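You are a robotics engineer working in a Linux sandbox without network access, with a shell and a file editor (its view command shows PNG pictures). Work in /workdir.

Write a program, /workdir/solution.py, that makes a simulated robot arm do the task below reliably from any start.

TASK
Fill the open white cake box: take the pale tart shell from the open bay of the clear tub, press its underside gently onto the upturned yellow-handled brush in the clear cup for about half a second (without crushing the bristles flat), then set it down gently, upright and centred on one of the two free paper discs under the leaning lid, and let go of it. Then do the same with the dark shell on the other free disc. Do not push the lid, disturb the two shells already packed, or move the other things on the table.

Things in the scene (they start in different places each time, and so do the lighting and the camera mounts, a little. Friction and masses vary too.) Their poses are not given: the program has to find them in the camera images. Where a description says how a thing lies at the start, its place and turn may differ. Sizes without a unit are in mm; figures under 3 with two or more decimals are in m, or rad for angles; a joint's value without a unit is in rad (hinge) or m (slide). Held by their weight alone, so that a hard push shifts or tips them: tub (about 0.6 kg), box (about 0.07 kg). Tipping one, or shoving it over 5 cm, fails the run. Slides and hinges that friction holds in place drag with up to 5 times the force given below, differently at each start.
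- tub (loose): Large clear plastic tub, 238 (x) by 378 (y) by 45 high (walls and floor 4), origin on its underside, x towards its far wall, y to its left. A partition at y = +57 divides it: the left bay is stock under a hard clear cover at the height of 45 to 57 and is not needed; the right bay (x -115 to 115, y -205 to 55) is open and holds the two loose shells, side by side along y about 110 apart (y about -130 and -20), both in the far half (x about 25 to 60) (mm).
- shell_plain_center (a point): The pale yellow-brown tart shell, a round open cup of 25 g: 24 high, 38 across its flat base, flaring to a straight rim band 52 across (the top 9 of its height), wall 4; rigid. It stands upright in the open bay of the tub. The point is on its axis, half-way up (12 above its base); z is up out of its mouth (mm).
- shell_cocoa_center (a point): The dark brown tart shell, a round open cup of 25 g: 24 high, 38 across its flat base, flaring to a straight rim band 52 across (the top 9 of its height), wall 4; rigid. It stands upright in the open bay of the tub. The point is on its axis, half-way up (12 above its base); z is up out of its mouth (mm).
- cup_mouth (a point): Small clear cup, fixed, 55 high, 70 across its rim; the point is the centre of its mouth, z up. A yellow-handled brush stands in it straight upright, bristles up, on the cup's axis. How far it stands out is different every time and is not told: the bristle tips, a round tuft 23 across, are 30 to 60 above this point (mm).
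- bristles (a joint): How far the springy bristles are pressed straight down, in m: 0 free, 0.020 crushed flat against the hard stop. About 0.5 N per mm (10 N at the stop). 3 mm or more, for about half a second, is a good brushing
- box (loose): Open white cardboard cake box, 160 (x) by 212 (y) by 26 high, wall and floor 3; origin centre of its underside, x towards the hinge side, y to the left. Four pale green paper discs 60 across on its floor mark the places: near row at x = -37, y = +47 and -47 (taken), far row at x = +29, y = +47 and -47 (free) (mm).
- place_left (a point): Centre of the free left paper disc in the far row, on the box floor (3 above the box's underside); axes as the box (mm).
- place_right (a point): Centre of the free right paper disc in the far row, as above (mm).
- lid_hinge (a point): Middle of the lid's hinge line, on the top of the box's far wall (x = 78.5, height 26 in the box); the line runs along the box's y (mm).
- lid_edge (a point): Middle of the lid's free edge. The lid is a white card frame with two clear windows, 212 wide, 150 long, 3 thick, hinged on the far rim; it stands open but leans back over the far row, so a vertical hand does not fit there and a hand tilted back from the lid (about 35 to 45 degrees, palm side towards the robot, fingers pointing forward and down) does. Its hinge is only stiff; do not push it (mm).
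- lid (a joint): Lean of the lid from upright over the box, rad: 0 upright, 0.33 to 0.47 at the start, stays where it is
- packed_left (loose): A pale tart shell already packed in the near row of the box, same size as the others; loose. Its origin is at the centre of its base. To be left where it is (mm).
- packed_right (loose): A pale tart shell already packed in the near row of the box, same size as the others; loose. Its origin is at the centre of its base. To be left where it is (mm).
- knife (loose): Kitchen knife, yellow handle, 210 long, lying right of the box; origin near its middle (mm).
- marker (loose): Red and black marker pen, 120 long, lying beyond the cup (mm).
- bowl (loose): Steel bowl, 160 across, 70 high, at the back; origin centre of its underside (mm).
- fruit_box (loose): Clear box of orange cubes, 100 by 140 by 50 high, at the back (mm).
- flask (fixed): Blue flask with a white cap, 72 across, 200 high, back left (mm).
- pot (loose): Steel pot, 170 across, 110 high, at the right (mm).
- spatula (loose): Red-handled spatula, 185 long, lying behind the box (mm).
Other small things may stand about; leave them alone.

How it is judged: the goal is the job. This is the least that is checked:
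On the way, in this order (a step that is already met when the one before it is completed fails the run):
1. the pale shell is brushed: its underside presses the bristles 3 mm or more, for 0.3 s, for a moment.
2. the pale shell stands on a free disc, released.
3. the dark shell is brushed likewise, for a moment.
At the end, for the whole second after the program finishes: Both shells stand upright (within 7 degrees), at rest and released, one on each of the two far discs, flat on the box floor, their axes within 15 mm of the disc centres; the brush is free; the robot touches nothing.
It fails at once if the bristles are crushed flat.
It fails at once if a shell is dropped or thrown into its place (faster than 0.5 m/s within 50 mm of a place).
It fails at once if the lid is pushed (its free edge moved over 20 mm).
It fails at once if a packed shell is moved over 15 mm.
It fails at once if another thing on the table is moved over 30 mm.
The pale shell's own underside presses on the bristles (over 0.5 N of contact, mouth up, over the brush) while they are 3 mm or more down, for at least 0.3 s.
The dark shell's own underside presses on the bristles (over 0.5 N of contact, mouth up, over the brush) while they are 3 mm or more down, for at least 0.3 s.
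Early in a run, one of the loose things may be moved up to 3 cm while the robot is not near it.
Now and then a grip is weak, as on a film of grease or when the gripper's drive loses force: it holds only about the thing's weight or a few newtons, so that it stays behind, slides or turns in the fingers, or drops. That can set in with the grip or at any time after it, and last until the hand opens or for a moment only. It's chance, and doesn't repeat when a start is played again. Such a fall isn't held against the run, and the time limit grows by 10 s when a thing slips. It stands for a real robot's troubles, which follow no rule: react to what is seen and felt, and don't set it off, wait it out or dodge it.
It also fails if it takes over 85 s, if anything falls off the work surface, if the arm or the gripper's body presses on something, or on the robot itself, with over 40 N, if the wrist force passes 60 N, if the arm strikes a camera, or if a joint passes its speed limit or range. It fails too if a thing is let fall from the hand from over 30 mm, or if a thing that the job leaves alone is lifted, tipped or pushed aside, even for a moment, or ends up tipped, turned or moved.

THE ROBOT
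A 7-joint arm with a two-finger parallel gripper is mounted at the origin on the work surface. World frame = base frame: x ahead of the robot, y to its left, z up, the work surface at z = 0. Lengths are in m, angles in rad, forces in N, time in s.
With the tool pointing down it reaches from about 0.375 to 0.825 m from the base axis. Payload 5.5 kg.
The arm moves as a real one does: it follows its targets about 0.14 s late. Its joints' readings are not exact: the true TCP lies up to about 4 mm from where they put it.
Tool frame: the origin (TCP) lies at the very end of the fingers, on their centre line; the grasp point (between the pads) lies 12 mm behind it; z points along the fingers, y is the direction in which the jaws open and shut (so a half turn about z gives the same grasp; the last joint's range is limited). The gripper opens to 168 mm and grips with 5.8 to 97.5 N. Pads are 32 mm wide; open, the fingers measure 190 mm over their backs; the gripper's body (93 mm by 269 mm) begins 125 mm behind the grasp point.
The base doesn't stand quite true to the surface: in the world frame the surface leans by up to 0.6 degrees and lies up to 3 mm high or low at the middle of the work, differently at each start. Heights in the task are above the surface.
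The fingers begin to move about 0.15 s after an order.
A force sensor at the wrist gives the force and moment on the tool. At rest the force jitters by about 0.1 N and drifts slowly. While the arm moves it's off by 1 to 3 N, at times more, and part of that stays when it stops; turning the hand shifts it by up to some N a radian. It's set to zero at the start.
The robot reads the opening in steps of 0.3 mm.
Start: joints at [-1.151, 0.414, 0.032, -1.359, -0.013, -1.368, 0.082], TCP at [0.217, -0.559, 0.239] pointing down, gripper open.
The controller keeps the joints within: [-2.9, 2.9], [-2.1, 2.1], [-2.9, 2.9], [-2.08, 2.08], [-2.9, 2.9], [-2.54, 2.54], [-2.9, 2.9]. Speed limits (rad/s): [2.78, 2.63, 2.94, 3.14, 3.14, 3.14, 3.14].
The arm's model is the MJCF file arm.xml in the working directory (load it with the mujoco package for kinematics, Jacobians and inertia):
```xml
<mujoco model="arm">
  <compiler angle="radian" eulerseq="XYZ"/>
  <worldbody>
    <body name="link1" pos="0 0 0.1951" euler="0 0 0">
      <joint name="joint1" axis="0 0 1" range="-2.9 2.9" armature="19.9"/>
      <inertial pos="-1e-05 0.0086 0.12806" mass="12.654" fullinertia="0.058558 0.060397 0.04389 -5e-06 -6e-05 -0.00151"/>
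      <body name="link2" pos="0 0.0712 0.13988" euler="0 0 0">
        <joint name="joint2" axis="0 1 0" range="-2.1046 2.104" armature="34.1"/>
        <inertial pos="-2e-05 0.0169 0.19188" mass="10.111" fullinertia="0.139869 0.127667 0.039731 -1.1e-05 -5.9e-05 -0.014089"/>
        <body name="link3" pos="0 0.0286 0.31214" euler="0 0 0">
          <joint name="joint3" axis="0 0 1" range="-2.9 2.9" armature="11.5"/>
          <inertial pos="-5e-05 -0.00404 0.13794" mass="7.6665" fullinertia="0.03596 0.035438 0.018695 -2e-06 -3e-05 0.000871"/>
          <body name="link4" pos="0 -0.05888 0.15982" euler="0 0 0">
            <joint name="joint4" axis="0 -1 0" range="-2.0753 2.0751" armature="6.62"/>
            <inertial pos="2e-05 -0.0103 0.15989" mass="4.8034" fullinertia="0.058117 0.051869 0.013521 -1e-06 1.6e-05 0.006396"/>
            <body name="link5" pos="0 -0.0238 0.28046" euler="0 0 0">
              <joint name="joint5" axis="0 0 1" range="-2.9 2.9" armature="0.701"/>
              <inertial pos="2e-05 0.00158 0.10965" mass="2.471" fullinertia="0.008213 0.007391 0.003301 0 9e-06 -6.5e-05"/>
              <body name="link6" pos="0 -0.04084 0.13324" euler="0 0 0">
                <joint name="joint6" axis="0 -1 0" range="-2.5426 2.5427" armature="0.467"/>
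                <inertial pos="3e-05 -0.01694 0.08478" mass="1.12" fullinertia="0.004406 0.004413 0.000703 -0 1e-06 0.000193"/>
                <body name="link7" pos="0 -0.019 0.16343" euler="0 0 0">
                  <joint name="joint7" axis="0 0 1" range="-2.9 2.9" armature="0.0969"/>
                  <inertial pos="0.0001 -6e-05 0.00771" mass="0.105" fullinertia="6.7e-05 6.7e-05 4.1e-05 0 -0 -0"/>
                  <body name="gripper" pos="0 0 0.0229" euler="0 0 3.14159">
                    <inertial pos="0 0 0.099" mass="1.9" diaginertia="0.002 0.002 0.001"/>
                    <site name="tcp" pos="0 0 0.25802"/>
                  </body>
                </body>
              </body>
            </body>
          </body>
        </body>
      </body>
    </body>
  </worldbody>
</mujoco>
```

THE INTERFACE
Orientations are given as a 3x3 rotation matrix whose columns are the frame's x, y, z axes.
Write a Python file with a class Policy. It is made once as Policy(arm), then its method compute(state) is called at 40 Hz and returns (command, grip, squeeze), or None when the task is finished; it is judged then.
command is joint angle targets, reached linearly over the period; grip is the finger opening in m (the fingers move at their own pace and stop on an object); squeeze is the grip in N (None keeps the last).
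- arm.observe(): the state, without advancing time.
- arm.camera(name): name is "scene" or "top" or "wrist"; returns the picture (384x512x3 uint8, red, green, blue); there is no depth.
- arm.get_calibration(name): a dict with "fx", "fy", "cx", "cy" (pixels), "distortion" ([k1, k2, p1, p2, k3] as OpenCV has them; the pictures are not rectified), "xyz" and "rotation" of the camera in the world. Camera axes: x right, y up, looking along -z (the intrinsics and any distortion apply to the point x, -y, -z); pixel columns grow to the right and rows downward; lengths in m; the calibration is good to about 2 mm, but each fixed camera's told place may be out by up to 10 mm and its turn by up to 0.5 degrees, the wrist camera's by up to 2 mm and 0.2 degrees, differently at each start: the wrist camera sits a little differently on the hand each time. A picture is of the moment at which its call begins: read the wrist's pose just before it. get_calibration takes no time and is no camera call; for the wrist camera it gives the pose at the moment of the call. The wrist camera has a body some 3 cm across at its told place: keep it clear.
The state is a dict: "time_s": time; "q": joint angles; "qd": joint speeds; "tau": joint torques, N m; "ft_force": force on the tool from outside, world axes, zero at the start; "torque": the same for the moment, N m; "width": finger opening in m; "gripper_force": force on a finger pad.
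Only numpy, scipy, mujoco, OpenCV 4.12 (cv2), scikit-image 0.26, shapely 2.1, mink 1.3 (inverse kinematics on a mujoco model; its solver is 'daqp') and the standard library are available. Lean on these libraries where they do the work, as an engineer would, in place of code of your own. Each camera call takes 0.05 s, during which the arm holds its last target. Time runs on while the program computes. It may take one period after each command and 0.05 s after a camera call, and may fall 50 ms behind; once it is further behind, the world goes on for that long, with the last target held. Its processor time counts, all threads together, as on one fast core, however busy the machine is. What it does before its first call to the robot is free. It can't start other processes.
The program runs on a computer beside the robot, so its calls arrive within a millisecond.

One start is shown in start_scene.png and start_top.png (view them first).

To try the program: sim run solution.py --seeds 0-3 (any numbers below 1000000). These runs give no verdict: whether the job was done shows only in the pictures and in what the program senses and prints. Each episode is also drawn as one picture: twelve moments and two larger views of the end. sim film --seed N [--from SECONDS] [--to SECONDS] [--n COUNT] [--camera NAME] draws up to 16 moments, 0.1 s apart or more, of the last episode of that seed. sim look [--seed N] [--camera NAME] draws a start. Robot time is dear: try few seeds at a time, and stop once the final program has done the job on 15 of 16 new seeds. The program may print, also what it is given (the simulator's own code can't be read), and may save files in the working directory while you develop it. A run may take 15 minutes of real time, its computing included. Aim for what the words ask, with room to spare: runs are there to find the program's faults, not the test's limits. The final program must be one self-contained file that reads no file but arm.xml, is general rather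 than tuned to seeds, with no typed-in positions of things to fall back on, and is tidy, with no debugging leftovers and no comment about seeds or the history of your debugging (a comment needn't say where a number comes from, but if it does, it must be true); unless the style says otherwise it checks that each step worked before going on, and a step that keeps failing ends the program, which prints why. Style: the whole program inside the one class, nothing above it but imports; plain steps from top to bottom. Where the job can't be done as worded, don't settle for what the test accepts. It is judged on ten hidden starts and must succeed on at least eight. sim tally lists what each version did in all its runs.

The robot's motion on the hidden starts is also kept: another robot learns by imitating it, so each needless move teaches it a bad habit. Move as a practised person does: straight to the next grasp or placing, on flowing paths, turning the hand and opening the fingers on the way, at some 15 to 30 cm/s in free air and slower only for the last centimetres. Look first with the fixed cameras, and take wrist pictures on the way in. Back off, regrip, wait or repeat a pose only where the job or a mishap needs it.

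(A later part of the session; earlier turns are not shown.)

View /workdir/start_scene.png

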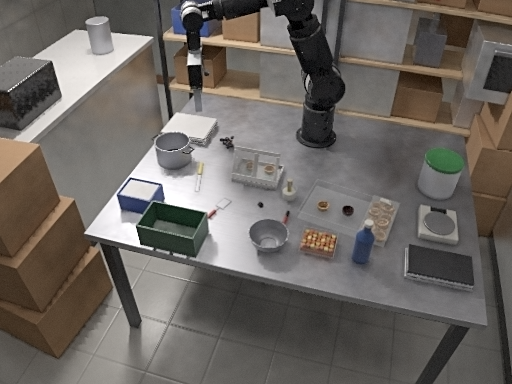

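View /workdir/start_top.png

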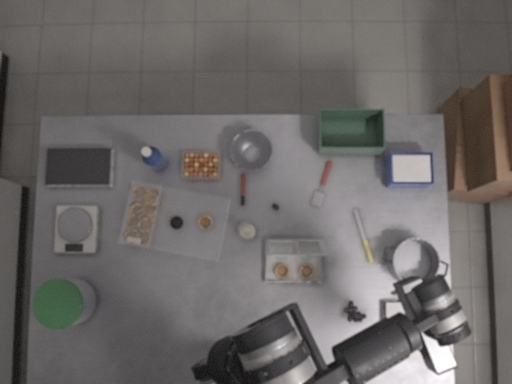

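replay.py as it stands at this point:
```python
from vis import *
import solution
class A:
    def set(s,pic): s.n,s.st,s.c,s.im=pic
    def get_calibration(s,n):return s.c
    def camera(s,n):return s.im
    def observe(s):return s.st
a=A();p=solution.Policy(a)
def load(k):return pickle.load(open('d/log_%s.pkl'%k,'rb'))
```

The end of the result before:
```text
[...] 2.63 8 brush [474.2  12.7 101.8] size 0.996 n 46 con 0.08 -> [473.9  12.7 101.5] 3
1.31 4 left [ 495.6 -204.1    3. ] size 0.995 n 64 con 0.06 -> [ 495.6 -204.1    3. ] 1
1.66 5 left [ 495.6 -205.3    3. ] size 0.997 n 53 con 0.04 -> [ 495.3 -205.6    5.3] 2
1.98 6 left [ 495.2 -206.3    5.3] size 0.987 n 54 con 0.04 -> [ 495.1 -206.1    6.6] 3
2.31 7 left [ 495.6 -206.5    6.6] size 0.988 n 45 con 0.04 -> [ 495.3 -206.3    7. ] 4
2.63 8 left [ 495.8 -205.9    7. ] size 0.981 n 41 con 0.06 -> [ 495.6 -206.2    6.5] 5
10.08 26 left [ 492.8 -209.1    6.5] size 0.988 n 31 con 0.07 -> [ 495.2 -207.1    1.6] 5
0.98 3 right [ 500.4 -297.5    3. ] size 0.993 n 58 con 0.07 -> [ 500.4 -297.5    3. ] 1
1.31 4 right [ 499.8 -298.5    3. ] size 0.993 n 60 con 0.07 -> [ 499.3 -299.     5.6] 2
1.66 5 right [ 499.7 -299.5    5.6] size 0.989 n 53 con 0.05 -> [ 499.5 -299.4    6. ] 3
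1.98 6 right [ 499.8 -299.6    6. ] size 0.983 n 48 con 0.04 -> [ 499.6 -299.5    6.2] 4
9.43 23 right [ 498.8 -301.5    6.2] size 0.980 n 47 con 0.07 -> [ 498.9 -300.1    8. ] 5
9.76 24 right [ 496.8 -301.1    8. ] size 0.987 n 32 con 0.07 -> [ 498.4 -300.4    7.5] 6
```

```bash
cd /workdir; cat > tr.py <<'E'
from replay import *
import sys
L=load(sys.argv[1]);t0,t1,k=float(sys.argv[2]),float(sys.argv[3]),int(sys.argv[4])
for st,q,g,pl,h in L['st'][::k]:
  if t0<=st['time_s']<=t1:
    p.state=st;print('%.2f'%st['time_s'],(pl[:3]*1e3).round(1),(p.measured_pose()[:3]*1e3).round(1),st['ft_force'].round(1),st['torque'].round(2),'%.4f %.1f'%(st['width'],st['gripper_force']),q.round(2))
E
python tr.py 87809 6.2 8.4 2; python tr.py 87809 10 12 1
```

View /workdir/d/m.png

```text
6.23 [472.  134.7 114. ] [457.9 192.4 101.1] [-2.5 -3.1 -0.9] [-0.98  0.54  0.03] 0.0497 20.0 [ 0.83  0.7  -1.2  -1.92  1.29 -1.16 -1.88]
6.33 [473.7 121.2 117. ] [464.4 164.4 107.3] [-2.4 -5.3  0.1] [-1.14  0.54 -0.06] 0.0497 20.0 [ 0.8   0.69 -1.2  -1.92  1.28 -1.16 -1.87]
6.38 [475.  107.7 120. ] [466.9 152.  110.3] [-1.9 -2.1 -1. ] [-0.86  0.6   0.04] 0.0497 20.0 [ 0.78  0.68 -1.2  -1.92  1.27 -1.16 -1.87]
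6.43 [475.9  94.2 123.1] [468.8 138.9 113.1] [-2.5 -2.2 -1.6] [-0.89  0.63  0.04] 0.0497 20.0 [ 0.75  0.67 -1.2  -1.92  1.26 -1.16 -1.86]
6.48 [476.4  80.8 126.1] [470.5 125.4 116.1] [-2.6 -2.8 -1.2] [-0.9   0.64  0.03] 0.0497 20.0 [ 0.73  0.66 -1.2  -1.92  1.24 -1.15 -1.86]
6.53 [476.5  67.4 129.1] [471.9 111.8 119.1] [-2.8 -3.1 -0.9] [-0.88  0.67  0.03] 0.0497 20.0 [ 0.69  0.64 -1.2  -1.92  1.22 -1.15 -1.85]
6.63 [475.   30.7 137.2] [473.4  84.1 125.3] [-2.6 -3.8 -0.9] [-0.97  0.75 -0.01] 0.0497 20.0 [ 0.64  0.61 -1.2  -1.92  1.2  -1.15 -1.84]
6.73 [474.2  22.5 138.3] [474.1  60.2 131.1] [-2.2 -4.1 -0.3] [-0.94  0.72 -0.03] 0.0497 20.0 [ 0.62  0.61 -1.2  -1.92  1.19 -1.15 -1.84]
6.78 [473.6  17.1 138. ] [473.6  49.9 133.4] [-2.2 -1.4 -1.2] [-0.69  0.74  0.07] 0.0497 20.0 [ 0.61  0.61 -1.2  -1.92  1.19 -1.15 -1.84]
6.83 [473.3  14.3 136.2] [472.9  38.6 135.6] [-2.2 -3.7 -0.3] [-0.88  0.81 -0.01] 0.0497 20.0 [ 0.6   0.61 -1.2  -1.92  1.2  -1.15 -1.85]
6.88 [473.2  13.4 133.2] [472.7  28.8 137.6] [-2.5 -4.2  0.5] [-0.95  0.84 -0.03] 0.0497 20.0 [ 0.6   0.62 -1.2  -1.93  1.21 -1.15 -1.86]
6.93 [473.2  13.3 129.5] [473.2  21.6 138.6] [-2.  -3.3  0.9] [-0.82  0.71 -0.06] 0.0497 20.0 [ 0.59  0.63 -1.2  -1.93  1.22 -1.16 -1.87]
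6.98 [473.2  13.3 125.5] [473.6  16.5 138.2] [-3.1 -4.4  0.2] [-0.95  0.88 -0.02] 0.0497 20.0 [ 0.58  0.65 -1.2  -1.93  1.23 -1.16 -1.89]
7.03 [473.2  13.3 121.5] [475.   14.  136.6] [-1.9 -3.4  0.5] [-0.78  0.77 -0.01] 0.0497 20.0 [ 0.58  0.66 -1.2  -1.94  1.25 -1.16 -1.9 ]
7.08 [473.2  13.3 117.7] [476.   12.8 133.1] [-1.2 -3.2  0.2] [-0.83  0.7  -0.05] 0.0497 20.0 [ 0.57  0.67 -1.2  -1.94  1.26 -1.17 -1.92]
7.13 [473.2  13.3 114.3] [475.4  12.8 128.3] [-2.3 -2.2 -0.1] [-0.74  0.79  0.02] 0.0497 20.0 [ 0.57  0.68 -1.2  -1.94  1.27 -1.17 -1.93]
7.18 [473.2  13.3 111.4] [474.4  13.1 123. ] [-2.5 -1.6 -0.9] [-0.71  0.84  0.04] 0.0497 20.0 [ 0.56  0.69 -1.2  -1.95  1.28 -1.17 -1.94]
7.23 [473.2  13.3 109.3] [473.4  13.2 118. ] [-2.3 -1.4 -1.6] [-0.74  0.85  0.04] 0.0497 20.0 [ 0.56  0.7  -1.2  -1.95  1.29 -1.18 -1.95]
7.28 [473.2  13.3 107.7] [472.7  12.9 113.7] [-2.2 -2.1 -1.8] [-0.74  0.86  0.04] 0.0497 20.0 [ 0.56  0.7  -1.2  -1.95  1.29 -1.18 -1.95]
7.33 [473.2  13.3 106.5] [472.4  12.7 110.3] [-2.2 -2.3 -1.8] [-0.76  0.87  0.04] 0.0497 20.0 [ 0.56  0.7  -1.2  -1.95  1.3  -1.18 -1.96]
7.38 [473.2  13.3 105.5] [472.3  12.5 108. ] [-2.3 -2.2 -1.6] [-0.76  0.85  0.03] 0.0497 20.0 [ 0.56  0.71 -1.2  -1.95  1.3  -1.18 -1.96]
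7.43 [473.2  13.3 104.5] [472.4  12.4 106.5] [-2.5 -2.2 -0.7] [-0.71  0.81  0.04] 0.0497 20.0 [ 0.55  0.71 -1.2  -1.95  1.31 -1.18 -1.97]
7.48 [473.2  13.3 103.5] [472.7  12.5 105.7] [-2.3 -2.2 -0.1] [-0.66  0.77  0.03] 0.0497 20.0 [ 0.55  0.71 -1.2  -1.95  1.31 -1.18 -1.97]
7.53 [473.2  13.3 102.5] [473.1  12.8 105.3] [-2.3 -2.1  0.4] [-0.65  0.74  0.03] 0.0497 20.0 [ 0.55  0.72 -1.2  -1.96  1.31 -1.18 -1.97]
7.58 [473.2  13.3 102. ] [473.4  13.  104.8] [-2.1 -2.2  0.6] [-0.63  0.72  0.03] 0.0497 20.0 [ 0.55  0.72 -1.2  -1.96  1.31 -1.18 -1.98]
7.63 [473.2  13.3 102. ] [473.6  13.2 104.2] [-2.4 -2.3  1. ] [-0.6   0.69  0.03] 0.0497 20.0 [ 0.55  0.72 -1.2  -1.96  1.31 -1.18 -1.98]
7.68 [473.2  13.3 102. ] [473.6  13.2 103.4] [-2.2 -2.1  1.2] [-0.54  0.56  0.01] 0.0497 20.0 [ 0.55  0.72 -1.2  -1.96  1.31 -1.18 -1.98]
7.73 [473.2  13.3 102. ] [473.5  13.1 102.8] [-1.8 -1.6  1.4] [-0.43  0.47  0.02] 0.0497 20.0 [ 0.55  0.72 -1.2  -1.96  1.31 -1.18 -1.98]
7.78 [473.2  13.3 102. ] [473.4  13.1 102.4] [-1.7 -1.6  1.4] [-0.41  0.46  0.02] 0.0497 20.0 [ 0.55  0.72 -1.2  -1.96  1.31 -1.18 -1.98]
7.83 [473.2  13.3 102. ] [473.4  13.1 102.3] [-1.9 -1.7  1.8] [-0.41  0.46  0.03] 0.0497 20.0 [ 0.55  0.72 -1.2  -1.96  1.31 -1.18 -1.98]
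7.88 [473.2  13.3 102. ] [473.4  13.1 102.3] [-1.9 -2.   1.8] [-0.45  0.5   0.02] 0.0497 20.0 [ 0.55  0.72 -1.2  -1.96  1.31 -1.18 -1.98]
7.93 [473.2  13.3 102. ] [473.4  13.1 102.3] [-1.9 -1.8  1.8] [-0.43  0.51  0.02] 0.0497 20.0 [ 0.55  0.72 -1.2  -1.96  1.31 -1.18 -1.98]
7.98 [473.2  13.3 102. ] [473.4  13.1 102.3] [-1.9 -1.9  1.8] [-0.42  0.51  0.04] 0.0497 20.0 [ 0.55  0.72 -1.2  -1.96  1.31 -1.18 -1.98]
8.03 [473.2  13.3 102. ] [473.4  13.1 102.3] [-2.1 -1.9  1.8] [-0.42  0.53  0.03] 0.0497 20.0 [ 0.55  0.72 -1.2  -1.96  1.31 -1.18 -1.98]
8.08 [473.2  13.3 102. ] [473.4  13.1 102.3] [-1.9 -1.9  1.8] [-0.43  0.52  0.04] 0.0497 20.0 [ 0.55  0.72 -1.2  -1.96  1.31 -1.18 -1.98]
8.13 [473.2  13.3 102. ] [473.4  13.1 102.3] [-1.9 -1.9  1.7] [-0.42  0.52  0.05] 0.0497 20.0 [ 0.55  0.72 -1.2  -1.96  1.31 -1.18 -1.98]
8.18 [473.2  13.3 102. ] [473.4  13.1 102.3] [-2.  -1.9  1.8] [-0.43  0.5   0.03] 0.0497 20.0 [ 0.55  0.72 -1.2  -1.96  1.31 -1.18 -1.98]
8.23 [473.2  13.3 102.3] [473.4  13.1 102.3] [-1.3 -2.3  2. ] [-0.52  0.37 -0.05] 0.0497 20.0 [ 0.55  0.72 -1.2  -1.96  1.31 -1.18 -1.97]
8.28 [473.2  13.3 103.5] [473.3  13.1 102.2] [-1.6 -2.2  1.8] [-0.51  0.39 -0.04] 0.0497 20.0 [ 0.55  0.71 -1.2  -1.95  1.31 -1.18 -1.97]
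8.33 [473.2  13.3 105.9] [473.3  13.1 102.2] [-1.5 -2.3  1.9] [-0.5   0.37 -0.04] 0.0497 20.0 [ 0.56  0.71 -1.2  -1.95  1.3  -1.18 -1.96]
8.38 [473.2  13.3 109.5] [473.3  13.1 102.3] [-1.1 -2.   1.6] [-0.51  0.33 -0.04] 0.0497 20.0 [ 0.56  0.69 -1.2  -1.95  1.29 -1.18 -1.95]
10.01 [ 452.7 -293.7  109. ] [ 439.2 -265.8  138. ] [-3.6  1.2 -0.9] [0.03 1.14 0.1 ] 0.0497 20.0 [-0.04  0.8  -1.2  -1.84  1.36 -1.19 -1.81]
10.03 [ 454.4 -296.1  105. ] [ 442.3 -270.   134.6] [-1.   1.6 -0.6] [0.03 0.94 0.1 ] 0.0497 20.0 [-0.05  0.81 -1.2  -1.83  1.38 -1.19 -1.82]
10.06 [ 456.1 -297.9  101.1] [ 445.  -274.8  130.8] [-0.5  0.4  0.3] [-0.05  0.89  0.03] 0.0497 20.0 [-0.06  0.84 -1.2  -1.83  1.4  -1.2  -1.83]
10.08 [ 461.5 -300.6   89.9] [ 447.  -279.7  126.4] [-0.6 -1.  -0.2] [-0.14  0.93 -0.02] 0.0497 20.0 [-0.06  0.86 -1.2  -1.83  1.43 -1.2  -1.84]
10.16 [ 463.4 -300.8   86.3] [ 451.6 -292.5  111.9] [-0.7 -1.9 -2.3] [-0.24  0.95 -0.08] 0.0497 20.0 [-0.06  0.87 -1.2  -1.83  1.44 -1.21 -1.84]
10.18 [ 465.2 -300.8   82.8] [ 452.4 -295.6  107. ] [-1.5 -2.2 -2.5] [-0.27  1.08 -0.1 ] 0.0497 20.0 [-0.06  0.88 -1.2  -1.83  1.45 -1.21 -1.85]
10.21 [ 467.1 -300.8   79.3] [ 453.1 -297.9  102.5] [-3.8 -2.6 -2. ] [-0.28  1.25 -0.11] 0.0497 20.0 [-0.06  0.89 -1.2  -1.83  1.46 -1.21 -1.85]
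10.23 [ 469.  -300.7   75.7] [ 454.3 -299.5   98.4] [-3.9 -1.9 -1.6] [-0.21  1.23 -0.08] 0.0497 20.0 [-0.06  0.91 -1.2  -1.83  1.47 -1.21 -1.86]
10.26 [ 470.9 -300.7   72.2] [ 456.1 -300.6   94.7] [-3.4 -2.  -1.9] [-0.19  1.16 -0.06] 0.0497 20.0 [-0.06  0.92 -1.2  -1.83  1.49 -1.21 -1.86]
10.28 [ 472.8 -300.7   68.7] [ 458.1 -301.2   91.2] [-2.6 -2.1 -1.4] [-0.14  1.11 -0.04] 0.0497 20.0 [-0.06  0.93 -1.2  -1.83  1.5  -1.22 -1.87]
10.31 [ 474.6 -300.6   65.2] [ 460.3 -301.4   87.8] [-2.2 -2.  -1.2] [-0.12  1.1  -0.02] 0.0497 20.0 [-0.06  0.94 -1.2  -1.83  1.51 -1.22 -1.87]
10.33 [ 476.5 -300.6   61.6] [ 462.4 -301.5   84.5] [-1.8 -1.5 -1.5] [-0.1   1.09 -0.02] 0.0497 20.0 [-0.06  0.95 -1.2  -1.83  1.52 -1.22 -1.88]
10.36 [ 478.4 -300.5   58.1] [ 464.6 -301.3   81.2] [-2.  -1.7 -1.1] [-0.09  1.08 -0.01] 0.0497 20.0 [-0.06  0.96 -1.2  -1.83  1.53 -1.23 -1.88]
10.38 [ 480.3 -300.4   54.6] [ 466.8 -301.1   77.9] [-2.  -1.1 -1.3] [-0.06  1.08  0.01] 0.0497 20.0 [-0.06  0.97 -1.2  -1.83  1.54 -1.23 -1.88]
10.41 [ 482.1 -300.4   51.2] [ 469.  -300.9   74.6] [-2.5 -0.7 -0.7] [-0.07  1.07  0.  ] 0.0497 20.0 [-0.06  0.98 -1.2  -1.83  1.55 -1.23 -1.89]
10.43 [ 483.9 -300.3   47.8] [ 471.2 -300.7   71.2] [-1.6 -0.7 -0.9] [-0.05  1.06  0.01] 0.0497 20.0 [-0.06  0.99 -1.2  -1.83  1.56 -1.23 -1.89]
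10.46 [ 485.5 -300.2   44.7] [ 473.3 -300.5   67.9] [-1.7 -0.7 -1.2] [-0.06  1.06  0.01] 0.0497 20.0 [-0.06  1.   -1.2  -1.83  1.57 -1.24 -1.89]
10.48 [ 487.  -300.2   41.8] [ 475.4 -300.3   64.5] [-1.4 -1.  -0.8] [-0.05  1.06  0.01] 0.0497 20.0 [-0.06  1.01 -1.2  -1.83  1.58 -1.24 -1.9 ]
10.51 [ 488.3 -300.1   39. ] [ 477.4 -300.2   61.1] [-1.6 -1.3 -0.7] [-0.06  1.05  0.01] 0.0497 20.0 [-0.06  1.02 -1.2  -1.83  1.59 -1.24 -1.9 ]
10.53 [ 489.5 -300.1   36.5] [ 479.2 -300.1   57.7] [-1.4 -1.1 -0.7] [-0.07  1.06  0.01] 0.0497 20.0 [-0.06  1.03 -1.2  -1.83  1.6  -1.24 -1.9 ]
10.56 [ 490.6 -300.    34.2] [ 481.  -300.    54.3] [-1.3 -1.  -1. ] [-0.06  1.05  0.01] 0.0497 20.0 [-0.06  1.03 -1.2  -1.82  1.6  -1.24 -1.91]
10.58 [ 491.5 -300.    32.2] [ 482.7 -299.9   50.9] [-1.6 -1.1 -1. ] [-0.07  1.04  0.01] 0.0497 20.0 [-0.06  1.04 -1.2  -1.82  1.61 -1.24 -1.91]
10.61 [ 492.3 -300.    30.3] [ 484.1 -299.8   47.7] [-1.4 -1.4 -1.5] [-0.07  1.05  0.01] 0.0497 20.0 [-0.06  1.04 -1.2  -1.82  1.61 -1.25 -1.91]
10.63 [ 493.  -299.9   28.6] [ 485.5 -299.8   44.5] [-1.  -1.6 -1.4] [-0.07  1.07  0.01] 0.0497 20.0 [-0.06  1.05 -1.2  -1.82  1.62 -1.25 -1.91]
10.66 [ 493.6 -299.9   27.1] [ 486.7 -299.7   41.6] [-1.  -1.5 -1.3] [-0.06  1.06  0.  ] 0.0497 20.0 [-0.06  1.05 -1.2  -1.82  1.62 -1.25 -1.91]
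10.68 [ 494.1 -299.9   25.6] [ 487.8 -299.7   38.8] [-1.3 -1.1 -1.1] [-0.07  1.09  0.01] 0.0497 20.0 [-0.06  1.06 -1.2  -1.82  1.63 -1.25 -1.91]
10.71 [ 494.6 -299.9   24.2] [ 488.9 -299.6   36.3] [-1.7 -1.4 -1.2] [-0.08  1.1   0.  ] 0.0497 20.0 [-0.06  1.06 -1.2  -1.82  1.63 -1.25 -1.92]
10.73 [ 495.1 -299.9   22.8] [ 489.9 -299.5   34.1] [-1.6 -1.3 -1.7] [-0.08  1.09  0.01] 0.0497 20.0 [-0.06  1.07 -1.2  -1.82  1.64 -1.25 -1.92]
10.76 [ 495.6 -299.8   21.4] [ 490.9 -299.3   32. ] [-2.1 -1.3 -1.1] [-0.07  1.09  0.01] 0.0497 20.0 [-0.06  1.07 -1.2  -1.82  1.64 -1.25 -1.92]
10.78 [ 496.1 -299.8   20. ] [ 491.8 -299.2   30.2] [-2.1 -1.2 -1.4] [-0.05  1.07  0.02] 0.0497 20.0 [-0.06  1.07 -1.2  -1.82  1.64 -1.25 -1.92]
10.81 [ 496.6 -299.8   18.8] [ 492.7 -299.2   28.5] [-1.9 -1.2 -1.3] [-0.05  1.07  0.01] 0.0497 20.0 [-0.06  1.08 -1.2  -1.82  1.65 -1.25 -1.92]
10.83 [ 497.  -299.8   17.6] [ 493.5 -299.2   27. ] [-1.9 -1.1 -1.5] [-0.05  1.07  0.  ] 0.0497 20.0 [-0.06  1.08 -1.2  -1.82  1.65 -1.26 -1.92]
10.86 [ 497.3 -299.8   16.5] [ 494.2 -299.3   25.6] [-2.  -1.1 -1.2] [-0.07  1.07  0.03] 0.0497 20.0 [-0.06  1.08 -1.2  -1.82  1.65 -1.26 -1.92]
10.88 [ 497.6 -299.8   15.6] [ 494.9 -299.3   24.3] [-1.8 -1.  -0.8] [-0.05  1.06  0.  ] 0.0497 20.0 [-0.06  1.09 -1.2  -1.82  1.66 -1.26 -1.92]
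10.91 [ 497.9 -299.7   14.7] [ 495.5 -299.4   23. ] [-1.3 -1.2 -1.2] [-0.06  1.06  0.  ] 0.0497 20.0 [-0.06  1.09 -1.2  -1.82  1.66 -1.26 -1.93]
10.93 [ 498.1 -299.7   14. ] [ 496.1 -299.5   21.7] [-1.6 -1.3 -1.3] [-0.07  1.07  0.  ] 0.0497 20.0 [-0.06  1.09 -1.2  -1.82  1.66 -1.26 -1.93]
10.96 [ 498.2 -299.7   13.4] [ 496.5 -299.6   20.4] [-1.4 -1.  -1.3] [-0.08  1.07  0.02] 0.0497 20.0 [-0.06  1.09 -1.2  -1.82  1.66 -1.26 -1.93]
10.98 [ 498.4 -299.7   13. ] [ 496.9 -299.7   19.2] [-1.6 -1.1 -1.2] [-0.07  1.06  0.01] 0.0497 20.0 [-0.06  1.09 -1.2  -1.82  1.66 -1.26 -1.93]
11.01 [ 498.4 -299.7   12.6] [ 497.2 -299.8   18.1] [-1.7 -1.1 -1.3] [-0.08  1.07  0.01] 0.0497 20.0 [-0.06  1.09 -1.2  -1.82  1.66 -1.26 -1.93]
11.03 [ 498.4 -299.7   12.3] [ 497.4 -299.8   17. ] [-1.7 -1.2 -1.2] [-0.08  1.06  0.  ] 0.0497 20.0 [-0.07  1.1  -1.2  -1.82  1.67 -1.26 -1.93]
11.06 [ 498.5 -299.7   12. ] [ 497.6 -299.9   16. ] [-1.6 -1.  -1.2] [-0.07  1.08 -0.  ] 0.0497 20.0 [-0.07  1.1  -1.2  -1.82  1.67 -1.26 -1.93]
11.08 [ 498.5 -299.7   11.7] [ 497.7 -299.9   15.1] [-1.9 -1.3 -1.6] [-0.08  1.08  0.  ] 0.0497 20.0 [-0.07  1.1  -1.2  -1.82  1.67 -1.26 -1.93]
11.11 [ 498.5 -299.7   11.5] [ 497.8 -299.9   14.2] [-2.  -1.2 -1.6] [-0.08  1.1   0.01] 0.0497 20.0 [-0.07  1.1  -1.2  -1.82  1.67 -1.26 -1.93]
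11.13 [ 498.5 -299.7   11.2] [ 497.9 -299.9   13.6] [-2.  -1.2 -1.3] [-0.07  1.09  0.01] 0.0497 20.0 [-0.07  1.1  -1.2  -1.82  1.67 -1.26 -1.93]
11.16 [ 498.5 -299.7   11. ] [ 498.  -299.8   13. ] [-2.2 -0.8 -1.5] [-0.07  1.09 -0.  ] 0.0497 20.0 [-0.07  1.1  -1.2  -1.82  1.67 -1.26 -1.93]
11.18 [ 498.5 -299.7   10.7] [ 498.2 -299.8   12.6] [-2.1 -0.8 -1.5] [-0.07  1.1   0.01] 0.0497 20.0 [-0.07  1.1  -1.2  -1.82  1.67 -1.26 -1.93]
11.21 [ 498.5 -299.7   10.5] [ 498.3 -299.8   12.3] [-2.1 -0.7 -1.4] [-0.07  1.09  0.02] 0.0497 20.0 [-0.07  1.1  -1.2  -1.82  1.67 -1.26 -1.93]
11.23 [ 498.5 -299.7   10.2] [ 498.4 -299.8   12. ] [-2.  -0.7 -1.2] [-0.07  1.09  0.01] 0.0497 20.0 [-0.07  1.1  -1.2  -1.82  1.67 -1.26 -1.93]
11.26 [ 498.5 -299.7   10. ] [ 498.6 -299.8   11.9] [-2.1 -1.1 -1. ] [-0.06  1.08  0.01] 0.0497 20.0 [-0.07  1.1  -1.2  -1.82  1.67 -1.26 -1.93]
11.28 [ 498.5 -299.7    9.7] [ 498.7 -299.8   11.7] [-2.1 -1.  -1.1] [-0.07  1.07  0.01] 0.0497 20.0 [-0.07  1.1  -1.2  -1.82  1.67 -1.26 -1.93]
11.31 [ 498.5 -299.7    9.5] [ 498.8 -299.9   11.6] [-2.1 -1.1 -1. ] [-0.09  1.08  0.01] 0.0497 20.0 [-0.07  1.1  -1.2  -1.82  1.67 -1.26 -1.93]
11.33 [ 498.5 -299.7    9.2] [ 499.  -299.9   11.4] [-2.1 -1.  -1. ] [-0.07  1.07  0.01] 0.0497 20.0 [-0.07  1.1  -1.2  -1.82  1.67 -1.26 -1.93]
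11.36 [ 498.5 -299.7    9. ] [ 499.1 -299.9   11.3] [-2.1 -1.  -0.9] [-0.08  1.07  0.01] 0.0497 20.0 [-0.07  1.1  -1.2  -1.83  1.67 -1.26 -1.93]
11.38 [ 498.5 -299.7    8.7] [ 499.2 -299.9   11.1] [-2.1 -1.  -0.9] [-0.07  1.08  0.01] 0.0497 20.0 [-0.07  1.1  -1.2  -1.83  1.68 -1.26 -1.93]
11.41 [ 498.5 -299.7    8.5] [ 499.2 -299.9   10.8] [-1.9 -1.2 -1.1] [-0.08  1.07  0.01] 0.0497 20.0 [-0.07  1.11 -1.2  -1.83  1.68 -1.26 -1.94]
11.43 [ 498.5 -299.7    8.2] [ 499.3 -299.9   10.6] [-1.9 -0.9 -1.1] [-0.06  1.06  0.01] 0.0497 20.0 [-0.07  1.11 -1.2  -1.83  1.68 -1.26 -1.94]
11.46 [ 498.5 -299.7    8. ] [ 499.3 -300.    10.3] [-1.8 -1.1 -0.9] [-0.07  1.07  0.01] 0.0497 20.0 [-0.07  1.11 -1.2  -1.83  1.68 -1.26 -1.94]
11.48 [ 498.5 -299.7    7.7] [ 499.4 -300.    10.1] [-2.  -0.9 -1.3] [-0.07  1.08  0.01] 0.0497 20.0 [-0.07  1.11 -1.2  -1.83  1.68 -1.26 -1.94]
11.51 [ 498.5 -299.7    7.7] [ 499.5 -300.     9.9] [-4.  -1.5 10.3] [ 0.05  0.08 -0.01] 0.0497 20.1 [-0.07  1.11 -1.2  -1.83  1.68 -1.26 -1.94]
11.53 [ 498.5 -299.7    7.7] [ 499.7 -299.9    9.7] [-6.1 -1.7 20.4] [-0.   -0.74 -0.06] 0.0497 20.2 [-0.07  1.11 -1.2  -1.83  1.68 -1.26 -1.94]
11.56 [ 498.5 -299.7    7.7] [ 500.  -299.9    9.6] [-7.3 -1.4 25.6] [ 0.06 -1.13  0.02] 0.0497 20.3 [-0.07  1.11 -1.2  -1.83  1.68 -1.26 -1.94]
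```

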